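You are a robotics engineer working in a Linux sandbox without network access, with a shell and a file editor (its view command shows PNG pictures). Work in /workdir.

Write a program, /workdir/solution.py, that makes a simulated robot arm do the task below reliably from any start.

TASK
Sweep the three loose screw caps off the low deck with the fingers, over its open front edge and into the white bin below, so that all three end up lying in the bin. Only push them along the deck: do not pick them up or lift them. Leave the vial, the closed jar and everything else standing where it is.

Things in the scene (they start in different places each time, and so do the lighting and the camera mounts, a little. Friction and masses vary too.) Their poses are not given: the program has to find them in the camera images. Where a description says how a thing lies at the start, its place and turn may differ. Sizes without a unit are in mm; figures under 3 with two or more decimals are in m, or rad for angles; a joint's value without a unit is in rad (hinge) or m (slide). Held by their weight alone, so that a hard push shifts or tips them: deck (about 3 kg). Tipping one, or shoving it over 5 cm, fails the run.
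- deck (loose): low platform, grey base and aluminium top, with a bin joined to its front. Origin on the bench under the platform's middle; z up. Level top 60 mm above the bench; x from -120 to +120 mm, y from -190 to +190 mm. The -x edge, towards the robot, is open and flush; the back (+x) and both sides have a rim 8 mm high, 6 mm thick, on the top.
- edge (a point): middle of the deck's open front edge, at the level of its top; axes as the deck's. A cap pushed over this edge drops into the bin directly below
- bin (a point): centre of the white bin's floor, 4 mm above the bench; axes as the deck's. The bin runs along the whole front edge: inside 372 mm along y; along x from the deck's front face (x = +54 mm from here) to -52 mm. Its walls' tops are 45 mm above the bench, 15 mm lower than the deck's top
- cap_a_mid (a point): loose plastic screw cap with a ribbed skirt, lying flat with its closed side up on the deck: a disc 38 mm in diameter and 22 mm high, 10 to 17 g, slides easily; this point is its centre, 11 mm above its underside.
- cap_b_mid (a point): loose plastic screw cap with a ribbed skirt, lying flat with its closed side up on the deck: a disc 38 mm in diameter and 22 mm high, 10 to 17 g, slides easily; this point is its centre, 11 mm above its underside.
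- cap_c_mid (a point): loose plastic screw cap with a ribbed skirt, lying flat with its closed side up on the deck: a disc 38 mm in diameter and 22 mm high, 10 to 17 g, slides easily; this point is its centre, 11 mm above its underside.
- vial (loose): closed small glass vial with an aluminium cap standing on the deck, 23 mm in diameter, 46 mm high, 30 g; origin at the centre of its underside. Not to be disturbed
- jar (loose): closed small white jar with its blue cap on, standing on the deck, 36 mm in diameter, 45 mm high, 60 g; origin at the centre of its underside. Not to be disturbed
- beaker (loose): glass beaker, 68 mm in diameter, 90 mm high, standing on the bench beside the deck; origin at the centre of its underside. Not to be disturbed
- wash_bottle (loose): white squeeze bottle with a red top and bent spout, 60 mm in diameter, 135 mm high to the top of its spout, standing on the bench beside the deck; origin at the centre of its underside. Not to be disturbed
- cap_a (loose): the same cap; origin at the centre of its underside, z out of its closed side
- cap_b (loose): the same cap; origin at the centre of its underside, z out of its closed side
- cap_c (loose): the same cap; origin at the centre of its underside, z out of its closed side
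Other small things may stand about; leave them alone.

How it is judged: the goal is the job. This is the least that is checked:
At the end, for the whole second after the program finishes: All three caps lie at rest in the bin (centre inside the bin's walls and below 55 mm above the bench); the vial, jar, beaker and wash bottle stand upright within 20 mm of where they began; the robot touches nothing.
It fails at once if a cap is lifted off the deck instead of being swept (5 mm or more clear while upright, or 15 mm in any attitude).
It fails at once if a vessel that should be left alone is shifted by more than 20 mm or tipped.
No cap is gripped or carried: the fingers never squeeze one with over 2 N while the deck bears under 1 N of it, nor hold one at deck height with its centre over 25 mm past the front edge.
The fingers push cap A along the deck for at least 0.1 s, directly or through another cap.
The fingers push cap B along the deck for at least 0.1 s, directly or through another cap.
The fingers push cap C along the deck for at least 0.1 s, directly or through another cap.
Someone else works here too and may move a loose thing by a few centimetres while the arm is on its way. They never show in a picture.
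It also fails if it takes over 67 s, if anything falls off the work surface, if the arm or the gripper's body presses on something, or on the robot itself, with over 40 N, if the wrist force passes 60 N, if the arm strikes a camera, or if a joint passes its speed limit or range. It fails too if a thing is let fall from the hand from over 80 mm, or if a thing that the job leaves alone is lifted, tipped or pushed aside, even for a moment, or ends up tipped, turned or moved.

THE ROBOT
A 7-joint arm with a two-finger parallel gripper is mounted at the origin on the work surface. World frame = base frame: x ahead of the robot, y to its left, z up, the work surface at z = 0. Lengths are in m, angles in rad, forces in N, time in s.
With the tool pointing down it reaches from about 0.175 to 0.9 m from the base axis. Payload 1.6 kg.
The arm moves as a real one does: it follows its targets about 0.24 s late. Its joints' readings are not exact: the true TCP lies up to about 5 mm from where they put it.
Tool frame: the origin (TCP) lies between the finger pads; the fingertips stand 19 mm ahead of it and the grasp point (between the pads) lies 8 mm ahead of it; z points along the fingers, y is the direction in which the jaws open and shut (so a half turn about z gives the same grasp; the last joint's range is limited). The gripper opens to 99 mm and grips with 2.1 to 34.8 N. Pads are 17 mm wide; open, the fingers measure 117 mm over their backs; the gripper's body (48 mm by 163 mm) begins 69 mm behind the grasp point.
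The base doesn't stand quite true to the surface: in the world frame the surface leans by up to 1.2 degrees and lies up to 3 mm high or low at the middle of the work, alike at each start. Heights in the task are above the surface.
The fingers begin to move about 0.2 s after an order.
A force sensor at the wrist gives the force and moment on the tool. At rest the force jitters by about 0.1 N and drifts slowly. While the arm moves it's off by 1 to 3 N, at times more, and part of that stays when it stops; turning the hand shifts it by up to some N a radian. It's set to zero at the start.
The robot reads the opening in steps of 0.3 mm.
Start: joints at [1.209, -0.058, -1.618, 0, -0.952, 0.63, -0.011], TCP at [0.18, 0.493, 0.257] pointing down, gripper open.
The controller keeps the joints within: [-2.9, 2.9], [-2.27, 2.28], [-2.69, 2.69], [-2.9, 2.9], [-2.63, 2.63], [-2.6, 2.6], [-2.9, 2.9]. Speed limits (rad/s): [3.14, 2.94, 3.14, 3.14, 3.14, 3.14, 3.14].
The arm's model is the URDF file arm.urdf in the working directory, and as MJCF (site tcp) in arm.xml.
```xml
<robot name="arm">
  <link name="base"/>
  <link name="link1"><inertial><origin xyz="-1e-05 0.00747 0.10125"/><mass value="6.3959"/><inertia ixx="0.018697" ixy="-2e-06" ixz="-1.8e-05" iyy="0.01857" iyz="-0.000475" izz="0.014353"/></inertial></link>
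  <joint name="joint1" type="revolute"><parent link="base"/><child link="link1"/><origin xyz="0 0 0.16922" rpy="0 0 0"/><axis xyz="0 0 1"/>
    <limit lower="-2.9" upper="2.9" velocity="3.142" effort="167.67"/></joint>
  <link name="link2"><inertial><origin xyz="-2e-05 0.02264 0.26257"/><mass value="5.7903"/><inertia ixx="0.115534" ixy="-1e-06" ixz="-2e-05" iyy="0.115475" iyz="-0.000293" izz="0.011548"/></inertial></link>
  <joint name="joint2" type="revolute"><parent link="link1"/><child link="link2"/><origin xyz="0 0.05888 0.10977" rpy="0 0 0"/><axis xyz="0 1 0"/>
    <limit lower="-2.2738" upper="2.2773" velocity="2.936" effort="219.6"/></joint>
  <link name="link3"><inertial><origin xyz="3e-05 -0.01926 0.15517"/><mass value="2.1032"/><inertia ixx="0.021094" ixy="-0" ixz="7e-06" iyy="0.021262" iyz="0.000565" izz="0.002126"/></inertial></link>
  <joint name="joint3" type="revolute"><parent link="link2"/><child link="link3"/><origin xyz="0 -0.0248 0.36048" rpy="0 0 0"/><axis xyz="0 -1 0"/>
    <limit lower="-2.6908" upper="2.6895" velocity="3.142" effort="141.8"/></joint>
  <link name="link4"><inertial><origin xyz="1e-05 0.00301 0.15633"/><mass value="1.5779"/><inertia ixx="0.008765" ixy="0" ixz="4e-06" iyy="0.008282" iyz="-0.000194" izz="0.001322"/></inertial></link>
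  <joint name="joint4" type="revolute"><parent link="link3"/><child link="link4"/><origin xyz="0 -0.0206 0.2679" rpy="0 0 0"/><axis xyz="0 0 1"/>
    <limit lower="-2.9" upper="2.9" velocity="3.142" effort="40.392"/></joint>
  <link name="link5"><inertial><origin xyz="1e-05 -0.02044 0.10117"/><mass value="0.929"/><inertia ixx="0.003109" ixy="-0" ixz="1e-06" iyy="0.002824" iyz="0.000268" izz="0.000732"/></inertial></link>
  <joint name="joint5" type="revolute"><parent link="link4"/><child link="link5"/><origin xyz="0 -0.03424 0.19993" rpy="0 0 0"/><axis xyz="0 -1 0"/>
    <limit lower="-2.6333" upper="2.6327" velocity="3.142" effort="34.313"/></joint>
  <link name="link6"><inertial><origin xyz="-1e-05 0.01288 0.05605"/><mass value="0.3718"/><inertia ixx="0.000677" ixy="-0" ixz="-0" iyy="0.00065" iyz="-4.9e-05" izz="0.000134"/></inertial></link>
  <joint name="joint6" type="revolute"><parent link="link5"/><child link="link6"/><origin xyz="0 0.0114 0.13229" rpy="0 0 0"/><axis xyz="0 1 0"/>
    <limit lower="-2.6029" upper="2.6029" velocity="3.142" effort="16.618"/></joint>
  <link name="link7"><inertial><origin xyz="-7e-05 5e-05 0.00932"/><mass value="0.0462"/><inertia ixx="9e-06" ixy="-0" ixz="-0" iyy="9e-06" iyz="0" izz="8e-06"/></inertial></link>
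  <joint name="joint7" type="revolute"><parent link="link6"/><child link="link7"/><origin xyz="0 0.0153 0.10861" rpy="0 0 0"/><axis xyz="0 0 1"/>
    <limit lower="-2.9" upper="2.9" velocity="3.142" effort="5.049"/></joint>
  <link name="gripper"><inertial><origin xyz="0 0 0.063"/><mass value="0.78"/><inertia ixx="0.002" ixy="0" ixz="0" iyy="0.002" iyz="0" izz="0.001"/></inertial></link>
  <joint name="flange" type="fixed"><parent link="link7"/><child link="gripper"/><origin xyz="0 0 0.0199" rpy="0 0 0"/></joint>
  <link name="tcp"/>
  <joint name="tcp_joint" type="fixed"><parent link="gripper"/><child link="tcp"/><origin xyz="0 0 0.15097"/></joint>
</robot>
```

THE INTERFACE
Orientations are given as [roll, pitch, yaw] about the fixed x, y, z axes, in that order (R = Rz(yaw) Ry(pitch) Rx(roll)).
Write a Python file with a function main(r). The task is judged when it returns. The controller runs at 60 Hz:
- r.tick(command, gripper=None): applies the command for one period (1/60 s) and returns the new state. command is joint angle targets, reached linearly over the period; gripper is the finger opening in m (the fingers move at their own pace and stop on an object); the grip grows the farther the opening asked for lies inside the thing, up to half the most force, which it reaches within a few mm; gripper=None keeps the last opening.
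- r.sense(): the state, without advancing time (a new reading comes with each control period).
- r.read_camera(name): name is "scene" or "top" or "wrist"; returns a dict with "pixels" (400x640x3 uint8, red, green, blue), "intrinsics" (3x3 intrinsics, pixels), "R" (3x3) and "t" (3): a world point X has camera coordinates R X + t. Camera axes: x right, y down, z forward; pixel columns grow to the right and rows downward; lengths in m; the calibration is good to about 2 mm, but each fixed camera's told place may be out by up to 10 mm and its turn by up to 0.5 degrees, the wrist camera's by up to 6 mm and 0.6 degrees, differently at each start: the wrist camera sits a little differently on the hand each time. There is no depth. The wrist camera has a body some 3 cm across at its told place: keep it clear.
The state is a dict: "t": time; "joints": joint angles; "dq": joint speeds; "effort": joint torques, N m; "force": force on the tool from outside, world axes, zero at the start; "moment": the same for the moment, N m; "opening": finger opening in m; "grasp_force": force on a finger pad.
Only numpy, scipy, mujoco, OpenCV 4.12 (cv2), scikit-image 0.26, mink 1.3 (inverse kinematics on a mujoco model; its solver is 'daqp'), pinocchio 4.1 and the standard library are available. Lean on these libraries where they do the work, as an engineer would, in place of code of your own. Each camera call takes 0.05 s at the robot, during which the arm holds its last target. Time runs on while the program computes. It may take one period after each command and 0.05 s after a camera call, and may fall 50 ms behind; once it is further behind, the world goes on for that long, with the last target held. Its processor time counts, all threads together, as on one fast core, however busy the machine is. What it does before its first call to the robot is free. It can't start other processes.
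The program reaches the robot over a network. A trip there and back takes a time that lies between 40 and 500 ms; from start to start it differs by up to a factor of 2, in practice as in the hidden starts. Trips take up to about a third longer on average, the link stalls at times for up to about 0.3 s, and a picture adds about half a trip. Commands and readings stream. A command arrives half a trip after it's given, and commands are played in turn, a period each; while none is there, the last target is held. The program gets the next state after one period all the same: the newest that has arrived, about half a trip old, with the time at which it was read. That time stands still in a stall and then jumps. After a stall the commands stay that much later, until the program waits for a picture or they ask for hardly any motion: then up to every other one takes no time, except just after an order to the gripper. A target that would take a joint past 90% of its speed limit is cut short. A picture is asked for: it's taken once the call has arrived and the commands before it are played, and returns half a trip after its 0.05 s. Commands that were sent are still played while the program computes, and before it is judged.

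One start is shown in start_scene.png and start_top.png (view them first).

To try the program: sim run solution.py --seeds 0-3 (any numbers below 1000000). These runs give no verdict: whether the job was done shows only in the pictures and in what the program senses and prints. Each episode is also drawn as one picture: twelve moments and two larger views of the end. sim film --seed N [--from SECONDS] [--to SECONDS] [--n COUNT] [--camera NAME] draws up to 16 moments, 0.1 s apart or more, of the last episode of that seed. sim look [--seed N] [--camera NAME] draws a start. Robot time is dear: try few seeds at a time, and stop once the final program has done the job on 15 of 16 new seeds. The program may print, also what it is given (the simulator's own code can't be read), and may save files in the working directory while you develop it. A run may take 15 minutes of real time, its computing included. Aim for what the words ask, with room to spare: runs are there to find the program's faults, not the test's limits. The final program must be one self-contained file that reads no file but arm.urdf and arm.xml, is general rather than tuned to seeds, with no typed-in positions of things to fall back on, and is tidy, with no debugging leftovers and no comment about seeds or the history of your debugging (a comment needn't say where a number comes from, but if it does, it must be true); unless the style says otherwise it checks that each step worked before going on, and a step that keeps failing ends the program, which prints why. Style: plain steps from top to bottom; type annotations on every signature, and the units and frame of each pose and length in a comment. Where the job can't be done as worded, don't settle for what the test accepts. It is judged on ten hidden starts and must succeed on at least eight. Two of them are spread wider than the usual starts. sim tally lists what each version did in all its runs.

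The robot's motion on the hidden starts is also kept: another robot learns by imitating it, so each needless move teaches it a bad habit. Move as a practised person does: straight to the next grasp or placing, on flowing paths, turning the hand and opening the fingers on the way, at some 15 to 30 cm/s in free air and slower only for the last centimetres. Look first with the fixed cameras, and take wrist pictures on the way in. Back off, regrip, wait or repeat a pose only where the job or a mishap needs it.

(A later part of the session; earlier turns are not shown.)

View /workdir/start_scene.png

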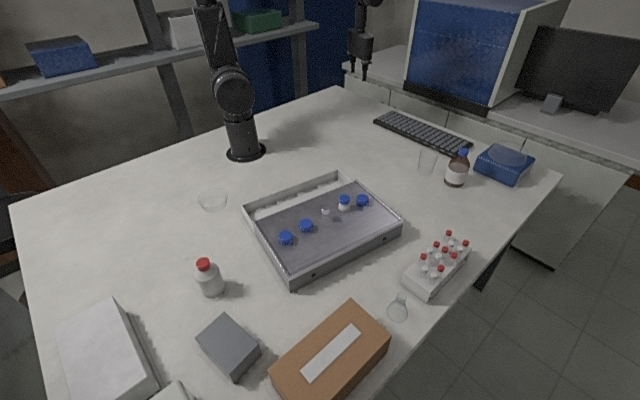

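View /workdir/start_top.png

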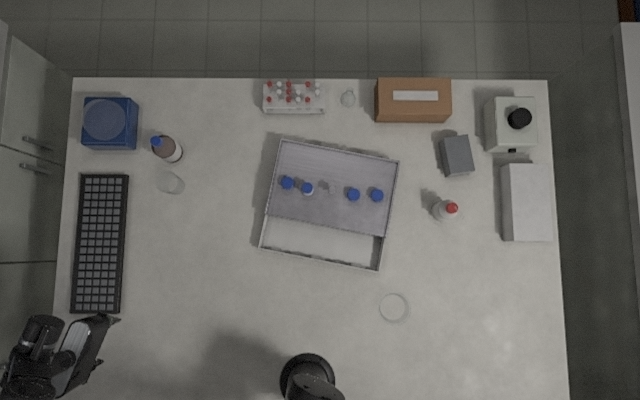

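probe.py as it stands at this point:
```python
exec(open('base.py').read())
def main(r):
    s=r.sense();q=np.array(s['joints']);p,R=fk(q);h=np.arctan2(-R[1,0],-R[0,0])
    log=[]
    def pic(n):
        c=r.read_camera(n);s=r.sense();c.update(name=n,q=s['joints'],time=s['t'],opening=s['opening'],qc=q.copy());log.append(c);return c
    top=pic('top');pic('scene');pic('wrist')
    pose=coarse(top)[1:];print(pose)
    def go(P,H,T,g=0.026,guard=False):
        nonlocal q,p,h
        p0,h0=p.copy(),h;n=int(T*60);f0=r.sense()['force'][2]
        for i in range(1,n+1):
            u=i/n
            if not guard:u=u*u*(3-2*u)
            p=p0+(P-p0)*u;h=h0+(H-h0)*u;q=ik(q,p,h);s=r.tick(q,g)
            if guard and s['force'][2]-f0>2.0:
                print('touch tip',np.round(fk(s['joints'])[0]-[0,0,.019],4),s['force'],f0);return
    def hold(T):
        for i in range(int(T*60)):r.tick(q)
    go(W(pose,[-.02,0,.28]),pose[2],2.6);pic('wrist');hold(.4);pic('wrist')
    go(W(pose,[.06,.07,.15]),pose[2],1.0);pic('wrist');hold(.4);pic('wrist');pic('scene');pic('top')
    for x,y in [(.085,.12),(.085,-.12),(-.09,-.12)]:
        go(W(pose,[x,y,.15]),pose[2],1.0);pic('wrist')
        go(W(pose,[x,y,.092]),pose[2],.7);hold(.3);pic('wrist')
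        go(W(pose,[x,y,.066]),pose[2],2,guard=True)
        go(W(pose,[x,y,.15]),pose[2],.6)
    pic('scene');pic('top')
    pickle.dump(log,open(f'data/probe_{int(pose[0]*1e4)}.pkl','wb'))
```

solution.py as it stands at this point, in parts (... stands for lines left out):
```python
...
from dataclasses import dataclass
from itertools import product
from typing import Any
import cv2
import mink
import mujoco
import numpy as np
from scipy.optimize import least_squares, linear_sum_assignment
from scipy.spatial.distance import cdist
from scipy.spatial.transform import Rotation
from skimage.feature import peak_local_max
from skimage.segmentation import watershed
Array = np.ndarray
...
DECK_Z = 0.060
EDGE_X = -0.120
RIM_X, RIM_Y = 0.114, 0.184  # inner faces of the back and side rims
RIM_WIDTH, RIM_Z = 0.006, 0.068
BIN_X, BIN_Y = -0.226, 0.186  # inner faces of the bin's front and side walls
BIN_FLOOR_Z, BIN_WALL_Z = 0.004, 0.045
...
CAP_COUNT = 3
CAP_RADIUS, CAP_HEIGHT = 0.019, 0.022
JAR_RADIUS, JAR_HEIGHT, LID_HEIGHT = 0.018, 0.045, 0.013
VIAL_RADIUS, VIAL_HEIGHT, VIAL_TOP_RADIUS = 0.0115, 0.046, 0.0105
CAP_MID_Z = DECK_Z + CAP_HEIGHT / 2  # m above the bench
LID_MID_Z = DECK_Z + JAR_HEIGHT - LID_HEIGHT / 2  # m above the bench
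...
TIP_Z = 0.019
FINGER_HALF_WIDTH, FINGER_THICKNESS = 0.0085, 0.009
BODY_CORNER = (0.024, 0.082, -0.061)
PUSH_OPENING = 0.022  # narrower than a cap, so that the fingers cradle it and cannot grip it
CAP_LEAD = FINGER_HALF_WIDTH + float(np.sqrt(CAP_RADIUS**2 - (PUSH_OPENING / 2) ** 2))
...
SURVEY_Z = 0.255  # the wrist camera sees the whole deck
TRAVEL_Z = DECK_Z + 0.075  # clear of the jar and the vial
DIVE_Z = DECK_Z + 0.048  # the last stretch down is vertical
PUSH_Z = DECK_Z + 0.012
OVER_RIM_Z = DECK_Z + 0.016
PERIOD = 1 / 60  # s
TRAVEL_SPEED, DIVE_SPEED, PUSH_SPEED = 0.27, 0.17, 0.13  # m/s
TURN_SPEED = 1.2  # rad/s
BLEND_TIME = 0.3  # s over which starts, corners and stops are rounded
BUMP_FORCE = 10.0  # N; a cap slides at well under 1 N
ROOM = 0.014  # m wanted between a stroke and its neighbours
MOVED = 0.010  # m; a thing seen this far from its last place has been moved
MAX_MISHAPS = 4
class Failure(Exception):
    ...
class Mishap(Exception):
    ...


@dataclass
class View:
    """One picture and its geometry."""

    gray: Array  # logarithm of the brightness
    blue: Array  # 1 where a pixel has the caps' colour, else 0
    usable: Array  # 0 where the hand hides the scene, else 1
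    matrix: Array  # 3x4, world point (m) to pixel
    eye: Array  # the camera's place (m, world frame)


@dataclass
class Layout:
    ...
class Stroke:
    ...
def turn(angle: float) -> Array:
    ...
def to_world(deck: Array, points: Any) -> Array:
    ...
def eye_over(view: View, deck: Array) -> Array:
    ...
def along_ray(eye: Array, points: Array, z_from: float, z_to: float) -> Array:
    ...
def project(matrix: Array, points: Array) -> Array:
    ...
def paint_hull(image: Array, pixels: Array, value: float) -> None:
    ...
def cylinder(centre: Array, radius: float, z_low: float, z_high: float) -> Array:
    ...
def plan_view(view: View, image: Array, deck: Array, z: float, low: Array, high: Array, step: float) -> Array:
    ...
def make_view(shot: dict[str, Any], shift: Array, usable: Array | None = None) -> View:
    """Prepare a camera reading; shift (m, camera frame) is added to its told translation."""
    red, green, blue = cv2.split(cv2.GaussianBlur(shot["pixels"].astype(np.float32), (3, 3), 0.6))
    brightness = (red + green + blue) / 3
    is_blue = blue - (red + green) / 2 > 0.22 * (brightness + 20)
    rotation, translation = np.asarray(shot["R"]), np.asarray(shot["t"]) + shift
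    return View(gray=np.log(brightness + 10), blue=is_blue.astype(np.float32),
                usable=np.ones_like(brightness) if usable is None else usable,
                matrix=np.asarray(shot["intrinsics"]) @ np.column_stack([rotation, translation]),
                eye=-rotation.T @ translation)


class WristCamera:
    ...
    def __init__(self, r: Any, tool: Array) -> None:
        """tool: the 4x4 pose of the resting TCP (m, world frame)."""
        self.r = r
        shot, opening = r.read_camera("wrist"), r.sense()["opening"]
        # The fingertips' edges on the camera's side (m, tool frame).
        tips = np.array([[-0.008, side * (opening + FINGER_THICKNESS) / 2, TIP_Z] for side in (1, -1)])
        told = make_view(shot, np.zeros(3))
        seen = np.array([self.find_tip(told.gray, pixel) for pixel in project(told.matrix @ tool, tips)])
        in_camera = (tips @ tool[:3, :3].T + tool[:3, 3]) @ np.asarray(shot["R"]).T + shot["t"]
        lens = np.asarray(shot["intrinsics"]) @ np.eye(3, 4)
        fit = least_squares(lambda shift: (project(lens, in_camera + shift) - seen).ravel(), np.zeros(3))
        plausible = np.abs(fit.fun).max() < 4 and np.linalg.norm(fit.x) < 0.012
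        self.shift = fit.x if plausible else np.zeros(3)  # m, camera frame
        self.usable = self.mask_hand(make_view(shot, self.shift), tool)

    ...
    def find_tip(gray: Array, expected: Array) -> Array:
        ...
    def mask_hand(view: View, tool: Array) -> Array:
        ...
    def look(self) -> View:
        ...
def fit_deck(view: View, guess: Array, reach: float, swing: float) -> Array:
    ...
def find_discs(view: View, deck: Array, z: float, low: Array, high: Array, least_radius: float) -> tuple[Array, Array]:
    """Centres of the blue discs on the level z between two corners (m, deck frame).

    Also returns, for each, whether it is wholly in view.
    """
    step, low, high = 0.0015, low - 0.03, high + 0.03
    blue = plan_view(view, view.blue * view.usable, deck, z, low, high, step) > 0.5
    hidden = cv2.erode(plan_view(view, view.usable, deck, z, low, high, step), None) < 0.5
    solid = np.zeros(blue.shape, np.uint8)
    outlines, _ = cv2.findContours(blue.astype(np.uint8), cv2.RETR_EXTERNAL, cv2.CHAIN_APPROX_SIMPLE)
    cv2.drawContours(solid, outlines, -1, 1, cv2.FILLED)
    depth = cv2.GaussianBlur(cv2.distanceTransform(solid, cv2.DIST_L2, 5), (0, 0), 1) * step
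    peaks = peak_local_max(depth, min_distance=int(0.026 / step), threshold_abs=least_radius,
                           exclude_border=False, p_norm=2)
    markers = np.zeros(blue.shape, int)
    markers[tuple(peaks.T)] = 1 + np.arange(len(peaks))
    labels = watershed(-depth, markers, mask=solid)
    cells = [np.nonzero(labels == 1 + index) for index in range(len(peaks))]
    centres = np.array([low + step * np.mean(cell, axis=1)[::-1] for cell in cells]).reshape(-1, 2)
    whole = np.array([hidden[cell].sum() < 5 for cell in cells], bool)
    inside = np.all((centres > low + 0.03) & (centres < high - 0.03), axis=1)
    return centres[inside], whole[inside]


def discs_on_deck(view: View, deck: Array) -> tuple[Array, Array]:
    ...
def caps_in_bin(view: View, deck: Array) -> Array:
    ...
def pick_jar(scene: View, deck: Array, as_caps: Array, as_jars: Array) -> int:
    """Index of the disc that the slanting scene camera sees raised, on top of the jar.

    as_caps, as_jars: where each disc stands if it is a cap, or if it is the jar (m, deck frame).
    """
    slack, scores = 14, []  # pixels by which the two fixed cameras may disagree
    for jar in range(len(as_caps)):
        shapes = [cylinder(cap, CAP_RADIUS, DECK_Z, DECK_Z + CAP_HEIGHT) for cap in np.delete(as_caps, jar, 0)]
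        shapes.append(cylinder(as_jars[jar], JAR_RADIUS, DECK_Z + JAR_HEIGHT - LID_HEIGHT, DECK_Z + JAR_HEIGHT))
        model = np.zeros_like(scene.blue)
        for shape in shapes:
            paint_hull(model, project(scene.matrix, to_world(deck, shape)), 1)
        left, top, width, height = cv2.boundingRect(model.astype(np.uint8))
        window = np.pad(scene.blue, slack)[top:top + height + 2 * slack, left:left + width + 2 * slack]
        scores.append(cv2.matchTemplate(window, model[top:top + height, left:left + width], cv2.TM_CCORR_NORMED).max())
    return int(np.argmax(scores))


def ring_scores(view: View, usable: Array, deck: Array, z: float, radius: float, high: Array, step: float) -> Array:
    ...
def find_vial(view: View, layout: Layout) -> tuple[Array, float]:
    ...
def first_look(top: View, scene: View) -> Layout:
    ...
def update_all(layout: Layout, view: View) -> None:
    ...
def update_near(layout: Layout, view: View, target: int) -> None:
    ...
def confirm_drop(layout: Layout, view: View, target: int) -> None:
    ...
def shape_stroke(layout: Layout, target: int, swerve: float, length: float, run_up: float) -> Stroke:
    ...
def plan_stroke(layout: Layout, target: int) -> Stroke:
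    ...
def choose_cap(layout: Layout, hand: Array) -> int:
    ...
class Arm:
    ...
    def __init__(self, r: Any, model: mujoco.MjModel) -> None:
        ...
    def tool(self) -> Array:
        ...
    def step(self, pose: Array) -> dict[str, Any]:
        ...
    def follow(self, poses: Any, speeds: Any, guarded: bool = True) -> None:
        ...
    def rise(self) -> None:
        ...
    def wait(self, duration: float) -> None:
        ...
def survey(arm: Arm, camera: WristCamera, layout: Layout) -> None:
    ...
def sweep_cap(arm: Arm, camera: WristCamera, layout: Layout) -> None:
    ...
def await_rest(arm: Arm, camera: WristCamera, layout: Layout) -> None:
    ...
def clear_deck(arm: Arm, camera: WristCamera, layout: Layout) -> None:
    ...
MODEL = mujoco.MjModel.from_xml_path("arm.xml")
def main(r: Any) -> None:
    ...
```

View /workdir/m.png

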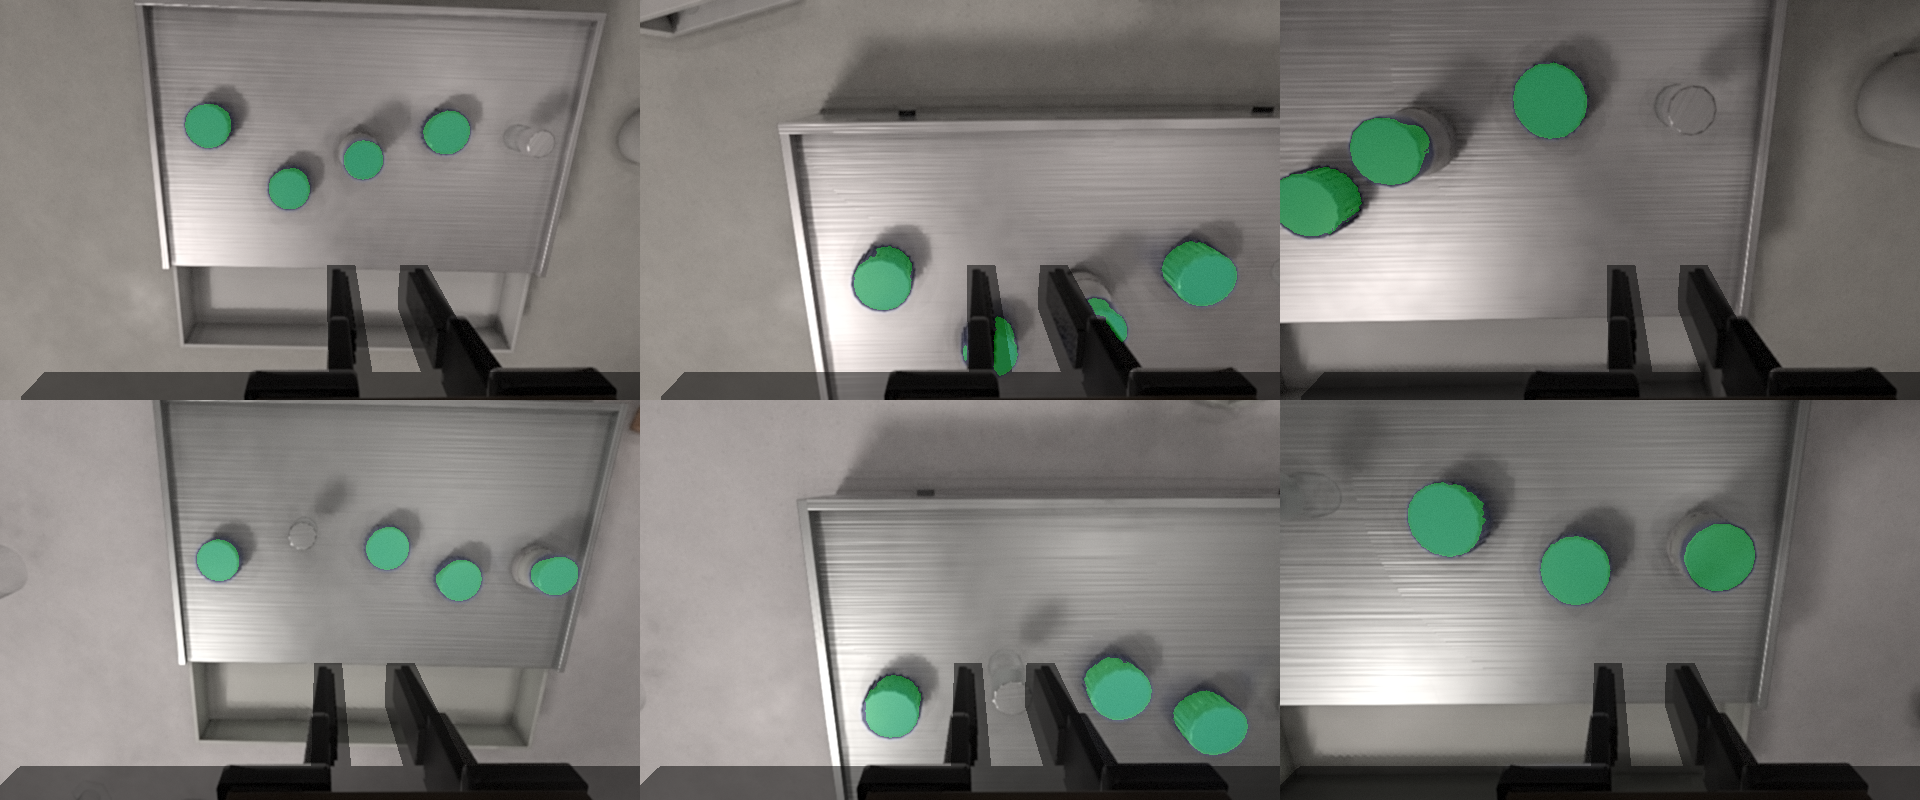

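```bash
cd /workdir; cat > dev.py <<'E'
import pickle, time, numpy as np
src=open('solution.py').read()
import types,sys
S=types.ModuleType('sol');sys.modules['sol']=S;exec(src,S.__dict__)
class Rec:
    def __init__(s,r): s.r=r;s.pics=[];s.log=[]
    def sense(s): return s.r.sense()
    def tick(s,q,g=None):
        st=s.r.tick(q,g);s.log.append((np.array(q),st));return st
    def read_camera(s,n):
        c=s.r.read_camera(n);st=s.r.sense();s.pics.append(dict(c,name=n,q=st['joints'],time=st['t'],opening=st['opening'],k=len(s.log)));return c
    def save(s,tag):
        key=int(abs(np.sum(s.pics[1]['t']))*1e6)%100000
        pickle.dump((s.pics,s.log),open(f'data/{tag}_{key}.pkl','wb'));print('saved',key)
def main(r):
    rec=Rec(r)
    try: S.main(rec)
    finally: rec.save('run')
E
cat > probe.py <<'E'
exec(open('dev.py').read())
def main(r):
    r=Rec(r);arm=S.Arm(r,S.MODEL);cam=S.WristCamera(r,arm.tool())
    lay=S.first_look(*[S.make_view(r.read_camera(n),np.zeros(3)) for n in('top','scene')])
    S.survey(arm,cam,lay)
    r.save('look')
E
sim run probe.py --seeds 2-9 | grep -v drawn
```

```text
seed 2: ran (4.44 s, 0.11 s of it while the program computed)
  peaks (forces smoothed over 0.04 s; joint_speed as a share of its limit): {'wrist_N': 0.79, 'joint_speed': 0.18}
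  printed:
    saved 57687
seed 3: ran (5.08 s, 0.15 s of it while the program computed)
  peaks (forces smoothed over 0.04 s; joint_speed as a share of its limit): {'wrist_N': 0.79, 'joint_speed': 0.21}
  printed:
    saved 67313
seed 4: ran (4.28 s, 0.11 s of it while the program computed)
  peaks (forces smoothed over 0.04 s; joint_speed as a share of its limit): {'wrist_N': 0.79, 'joint_speed': 0.18}
  printed:
    saved 65235
seed 5: stopped at 2.73 s: the program stopped with an error, or used up its computing time (2.73 s, 0.11 s of it while the program computed)
  peaks (forces smoothed over 0.04 s; joint_speed as a share of its limit): {'wrist_N': 0.78, 'joint_speed': 0.17}
  printed:
    Traceback (most recent call last):
      File "/workdir/probe.py", line 5, in main
        S.survey(arm,cam,lay)
        ~~~~~~~~^^^^^^^^^^^^^
      File "<string>", line 515, in survey
      File "<string>", line 364, in update_all
    sol.Mishap: the jar is not where it was
seed 6: ran (4.6 s, 0.14 s of it while the program computed)
  peaks (forces smoothed over 0.04 s; joint_speed as a share of its limit): {'wrist_N': 0.79, 'joint_speed': 0.17}
  printed:
    saved 44872
seed 7: ran (4.17 s, 0.16 s of it while the program computed)
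  peaks (forces smoothed over 0.04 s; joint_speed as a share of its limit): {'wrist_N': 0.78, 'joint_speed': 0.17}
  printed:
    saved 34188
seed 8: ran (4.62 s, 0.16 s of it while the program computed)
  peaks (forces smoothed over 0.04 s; joint_speed as a share of its limit): {'wrist_N': 0.79, 'joint_speed': 0.18}
  printed:
    saved 32179
seed 9: ran (4.96 s, 0.16 s of it while the program computed)
  peaks (forces smoothed over 0.04 s; joint_speed as a share of its limit): {'wrist_N': 0.79, 'joint_speed': 0.19}
  printed:
    saved 90510
8 run
```

```bash
cd /workdir; cat > ds.py <<'E'
import solution as S, numpy as np, pickle, glob, time, cv2, copy
np.set_printoptions(precision=4,suppress=True,linewidth=170)
class R:
    def __init__(s,c): s.c=c;s.c0=c
    def read_camera(s,n): return s.c
    def sense(s): return dict(joints=s.c0['q'],opening=s.c0['opening'])
def load(pat='data/*_*.pkl'):
    for f in sorted(glob.glob(pat)):
        if 'start' in f: continue
        D=pickle.load(open(f,'rb'))
        L=[D[2],D[0],D[1],D[3]]+[D[i] for i in (5,9,11,13)] if 'probe' in f else D[0]
        r=R(L[0]);arm=S.Arm(r,S.MODEL);cam=S.WristCamera(r,arm.tool())
        V=[S.make_view(c,cam.shift,cam.usable) if c['name']=='wrist' else S.make_view(c,np.zeros(3)) for c in L]
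        yield f,L,V,cam
def sheet(out,n,name='m.png'):
    while len(out)%n: out.append(out[0]*0)
    cv2.imwrite(name,np.vstack([np.hstack(out[k:k+n]) for k in range(0,len(out),n)]))
E
cat > t4.py <<'E'
from ds import *
out=[];o2=[]
for f,L,V,cam in load():
    lay=S.first_look(V[1],V[2]);print(f,cam.shift,lay.deck,lay.jar)
    u,v=S.project(V[2].matrix,np.array([*lay.deck[:2],.07])).astype(int)
    im=L[2]['pixels'][v-45:v+40,u-65:u+65];m=V[2].blue[v-45:v+40,u-65:u+65]
    a=im.astype(float);b=(a[...,2]-(a[...,0]+a[...,1])/2)
    out.append(cv2.resize(np.vstack([im[...,::-1],np.dstack([m*255]*3),np.dstack([b*4]*3).clip(0,255)]).astype(np.uint8),None,fx=3,fy=3,interpolation=cv2.INTER_NEAREST))
    o2.append(L[3]['pixels'][...,::-1])
sheet(out,5);sheet(o2,3,'m2.png')
E
python t4.py
```

View /workdir/m.png

View /workdir/m2.png

```text
data/look_32179.pkl [-0.002   0.001  -0.0013] [0.6333 0.0153 0.15  ] [-0.0223  0.1337]
data/look_34188.pkl [-0.0017 -0.0004 -0.0016] [ 0.5934  0.1472 -0.125 ] [ 0.0276 -0.0644]
data/look_44872.pkl [0. 0. 0.] [ 0.663   0.0881 -0.05  ] [-0.0367  0.1438]
data/look_57687.pkl [0.0009 0.0033 0.0022] [ 0.5803  0.0724 -0.2   ] [-0.0028  0.0743]
data/look_65235.pkl [-0.0001 -0.0034  0.0046] [ 0.5692  0.122  -0.225 ] [0.0072 0.0657]
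data/look_67313.pkl [ 0.     -0.0007 -0.0025] [ 0.5711 -0.1381  0.05  ] [ 0.0107 -0.0009]
data/look_90510.pkl [ 0.0024 -0.0007 -0.001 ] [ 0.6288 -0.0871  0.125 ] [-0.0278  0.1419]
data/probe_6217.pkl [ 0.0015  0.0025 -0.0008] [ 0.6193 -0.0864 -0.225 ] [0.0195 0.1341]
data/probe_6520.pkl [-0.0042  0.0015 -0.0003] [0.6514 0.0132 0.225 ] [-0.0155 -0.1421]
```

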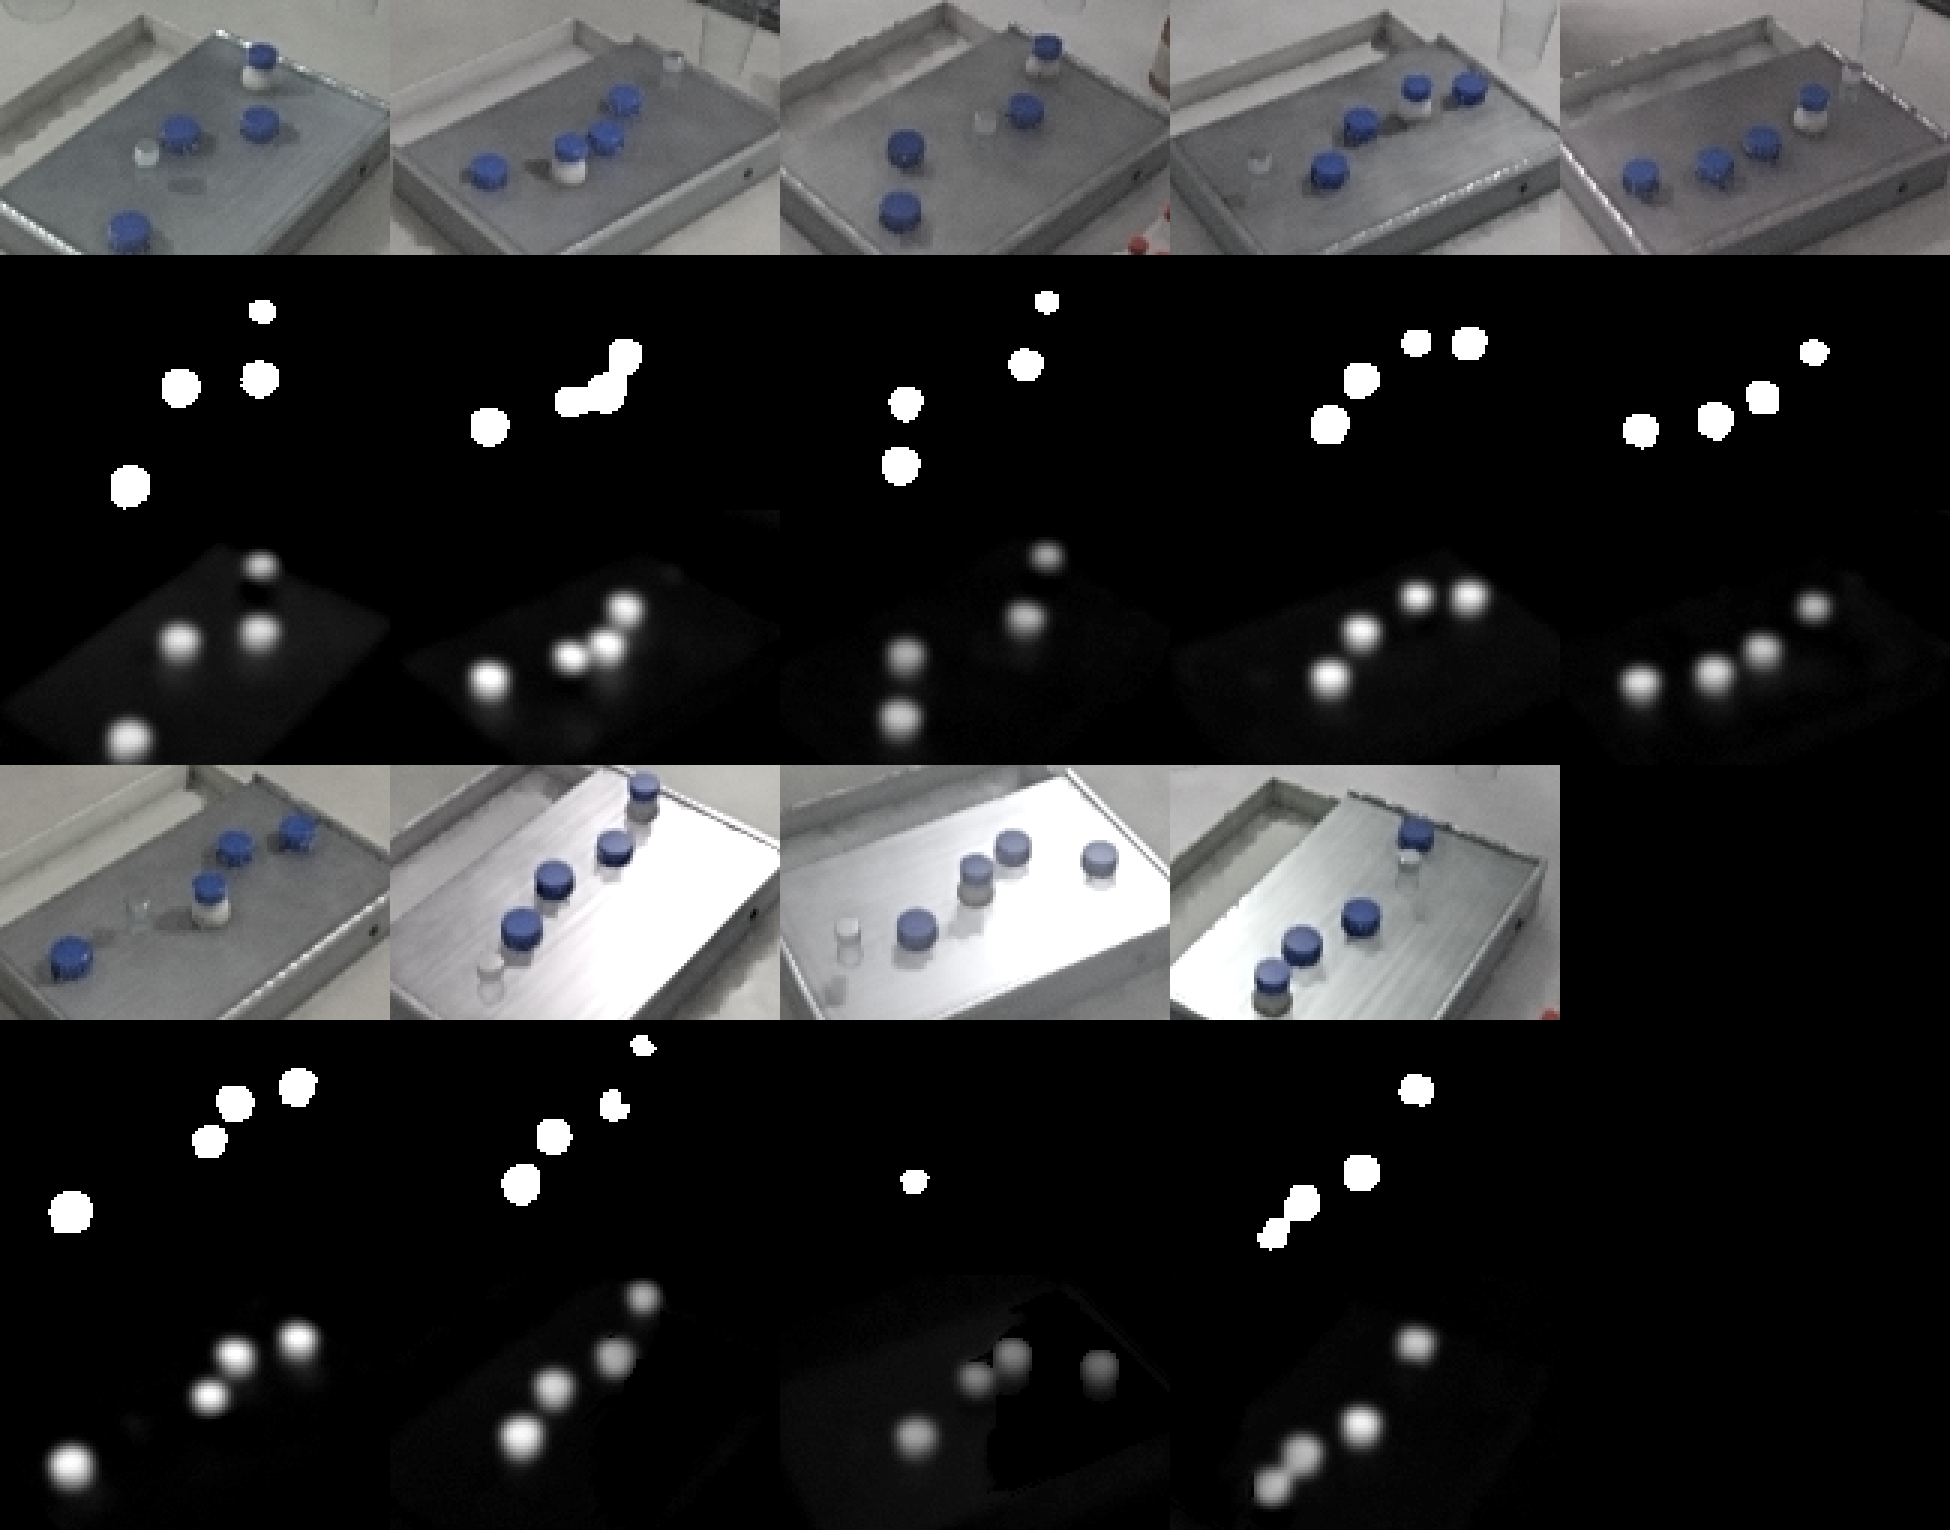

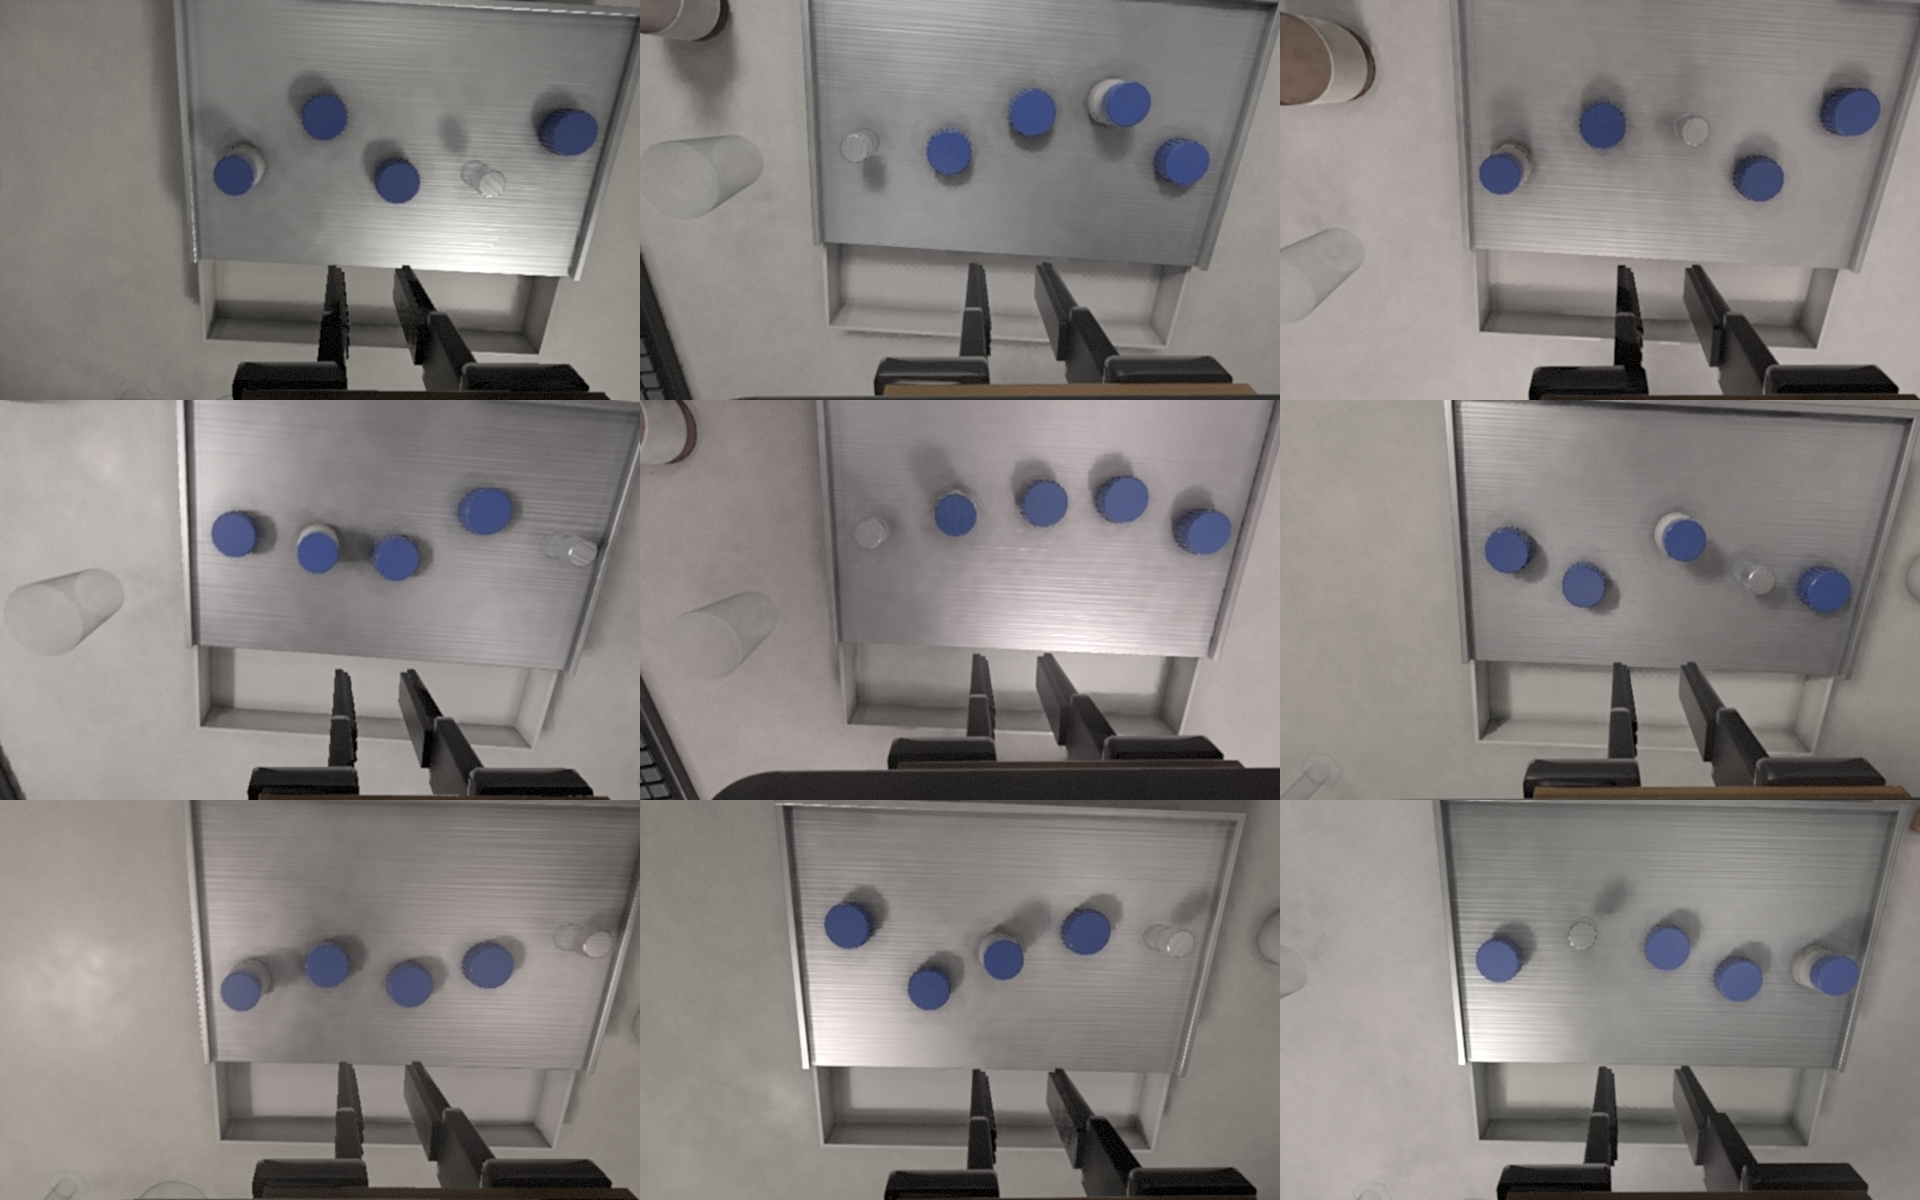

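```bash
cd /workdir; python - <<'E'
s=open('solution.py').read()
def rep(a,b):
    global s
    assert s.count(a)==1,a
    s=s.replace(a,b)
rep('''    blue: Array  # 1 where''','''    tint: Array  # excess of blue over red and green
    blue: Array  # 1 where''')
rep('''    is_blue = blue - (red + green) / 2 > 0.22 * (brightness + 20)
''','''    tint = blue - (red + green) / 2
    is_blue = tint > 0.22 * (brightness + 20)
''')
rep("gray=np.log(brightness + 10), blue","gray=np.log(brightness + 10), tint=tint, blue")
rep("np.pad(scene.blue, slack)","np.pad(scene.tint, slack)")
rep('''        left, top, width, height = cv2.boundingRect(model.astype(np.uint8))''','''        model = cv2.GaussianBlur(model, (0, 0), 2)
        left, top, width, height = cv2.boundingRect((model > 0.01).astype(np.uint8))''')
rep("cv2.TM_CCORR_NORMED","cv2.TM_CCOEFF_NORMED")
rep('''    cv2.drawContours(solid, outlines, -1, 1, cv2.FILLED)
''','''    small = [outline for outline in outlines if cv2.contourArea(outline) * step**2 < 5 * np.pi * CAP_RADIUS**2]
    cv2.drawContours(solid, small, -1, 1, cv2.FILLED)
''')
rep("    return int(np.argmax(scores))","    print(np.sort(scores))#DBG\n    return int(np.argmax(scores))")
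rep("        plausible =","        print(seen.ravel(),fit.fun,fit.x)#DBG\n        plausible =")
open('solution.py','w').write(s)
E
cat > t5.py <<'E'
from ds import *
out=[]
for f,L,V,cam in load():
    lay=S.first_look(V[1],V[2]);print(f,lay.deck,lay.jar)
    d,_=S.discs_on_deck(V[1],lay.deck)
    for k in (1,3):
        v=V[k];ratio=v.tint/(np.exp(v.gray)+10)
        if k==3:S.update_all(lay,v)
        d,_=S.discs_on_deck(v,lay.deck)
        px=S.project(v.matrix,S.to_world(lay.deck,np.c_[d,[S.CAP_MID_Z]*len(d)])).round().astype(int)
        rr=S.plan_view(v,ratio,lay.deck,.06,np.array([-.11,-.17]),np.array([-.08,.17]),.002)
        print('  ratio',ratio[px[:,1],px[:,0]],rr.max())
    g=S.plan_view(V[3],V[3].gray,lay.deck,.106,np.array([-.07,-.184]),np.array([.07,.184]),.0007)
    h=g-cv2.GaussianBlur(g,(0,0),3)
    out.append(np.hstack([(h*1500+128).clip(0,255).astype(np.uint8).T,]))
    out.append(((h-cv2.blur(h,(1,41)))*1500+128).clip(0,255).astype(np.uint8).T)
sheet(out,4)
E
python t5.py
```

View /workdir/m.png

```text
[241.9333 265.     496.6    267.    ] [-0.0009  0.8593  0.0009 -0.8597] [-0.002   0.001  -0.0013]
[0.6607 0.6848 0.6922 0.9176]
data/look_32179.pkl [0.6333 0.0153 0.15  ] [-0.0223  0.1337]
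  ratio [0.523  0.4838 0.5163 0.5484] -0.00017282373
  ratio [0.4359 0.4119 0.4738 0.4674] -0.007797272
[242.4865 264.     497.6176 262.    ] [ 0.0013 -1.1403 -0.0013  1.1408] [-0.0017 -0.0004 -0.0016]
[0.6296 0.6619 0.6896 0.9722]
data/look_34188.pkl [ 0.5934  0.1472 -0.125 ] [ 0.0276 -0.0644]
  ratio [0.5626 0.5903 0.5363 0.5314] 0.018945068
  ratio [0.5255 0.5431 0.5232 0.5467] -0.0046053147
[244.75   274.     508.6176 265.    ] [ 0.005  -4.642  -0.005   4.6442] [ 0.0004  0.0015 -0.0069]
[0.707  0.7097 0.7219 0.9532]
data/look_44872.pkl [ 0.663   0.0881 -0.05  ] [-0.0367  0.1438]
  ratio [0.437  0.432  0.4223 0.4296] 0.008963238
  ratio [0.4377 0.4036 0.4791 0.4438] -0.025313701
[250.2571 269.     499.5676 271.    ] [-0.0009  0.8631  0.0009 -0.8635] [0.0009 0.0033 0.0022]
[0.6474 0.6595 0.6947 0.9649]
data/look_57687.pkl [ 0.5803  0.0724 -0.2   ] [-0.0028  0.0743]
  ratio [0.5879 0.5437 0.4898 0.5745] 0.019420179
  ratio [0.5008 0.4879 0.4046 0.5412] -0.011628661
[249.027  255.     494.7692 253.    ] [ 0.0013 -1.1367 -0.0013  1.1372] [-0.0001 -0.0034  0.0046]
[0.6322 0.6409 0.6856 0.9642]
data/look_65235.pkl [ 0.5692  0.122  -0.225 ] [0.0072 0.0657]
  ratio [0.5285 0.5357 0.5568 0.5191] -0.0006871447
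  ratio [0.4142 0.3705 0.3583 0.4166] -0.004096312
[246.027  263.     502.7241 262.    ] [ 0.0007 -0.6407 -0.0007  0.641 ] [ 0.     -0.0007 -0.0025]
[0.622  0.6521 0.6607 0.9438]
data/look_67313.pkl [ 0.5711 -0.1381  0.05  ] [ 0.0107 -0.0009]
  ratio [0.5549 0.5223 0.5218 0.5285] 0.0031027426
  ratio [0.5037 0.4248 0.3427 0.4742] -0.0007679058
[252.3235 262.     506.6136 262.    ] [ 0.0002 -0.1407 -0.0002  0.1408] [ 0.0024 -0.0007 -0.001 ]
[0.6604 0.6926 0.7331 0.9426]
data/look_90510.pkl [ 0.6288 -0.0871  0.125 ] [-0.0278  0.1419]
  ratio [0.5478 0.5485 0.5421 0.5252] -0.01969615
  ratio [0.3586 0.2912 0.3251 0.2526] -0.03691322
[250.1429 271.     504.1429 268.    ] [ 0.0018 -1.6376 -0.0018  1.6383] [ 0.0015  0.0025 -0.0008]
[0.5804 0.6509 0.6687 0.9056]
data/probe_6217.pkl [ 0.6193 -0.0864 -0.225 ] [0.0018 0.0057]
  ratio [0.5737 0.5883 0.5766 0.5713] -0.010336257
  ratio [0.4114 0.4359 0.423  0.4775] -0.024479112
[237.2258 268.     490.3333 266.    ] [ 0.0012 -1.1382 -0.0012  1.1388] [-0.0042  0.0015 -0.0003]
[0.6307 0.6333 0.7247 0.9512]
data/probe_6520.pkl [0.6514 0.0132 0.225 ] [-0.0155 -0.1421]
  ratio [0.5683 0.5745 0.5953 0.559 ] -0.0063625323
  ratio [0.3573 0.3796 0.3532 0.4142] -0.008114204
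```

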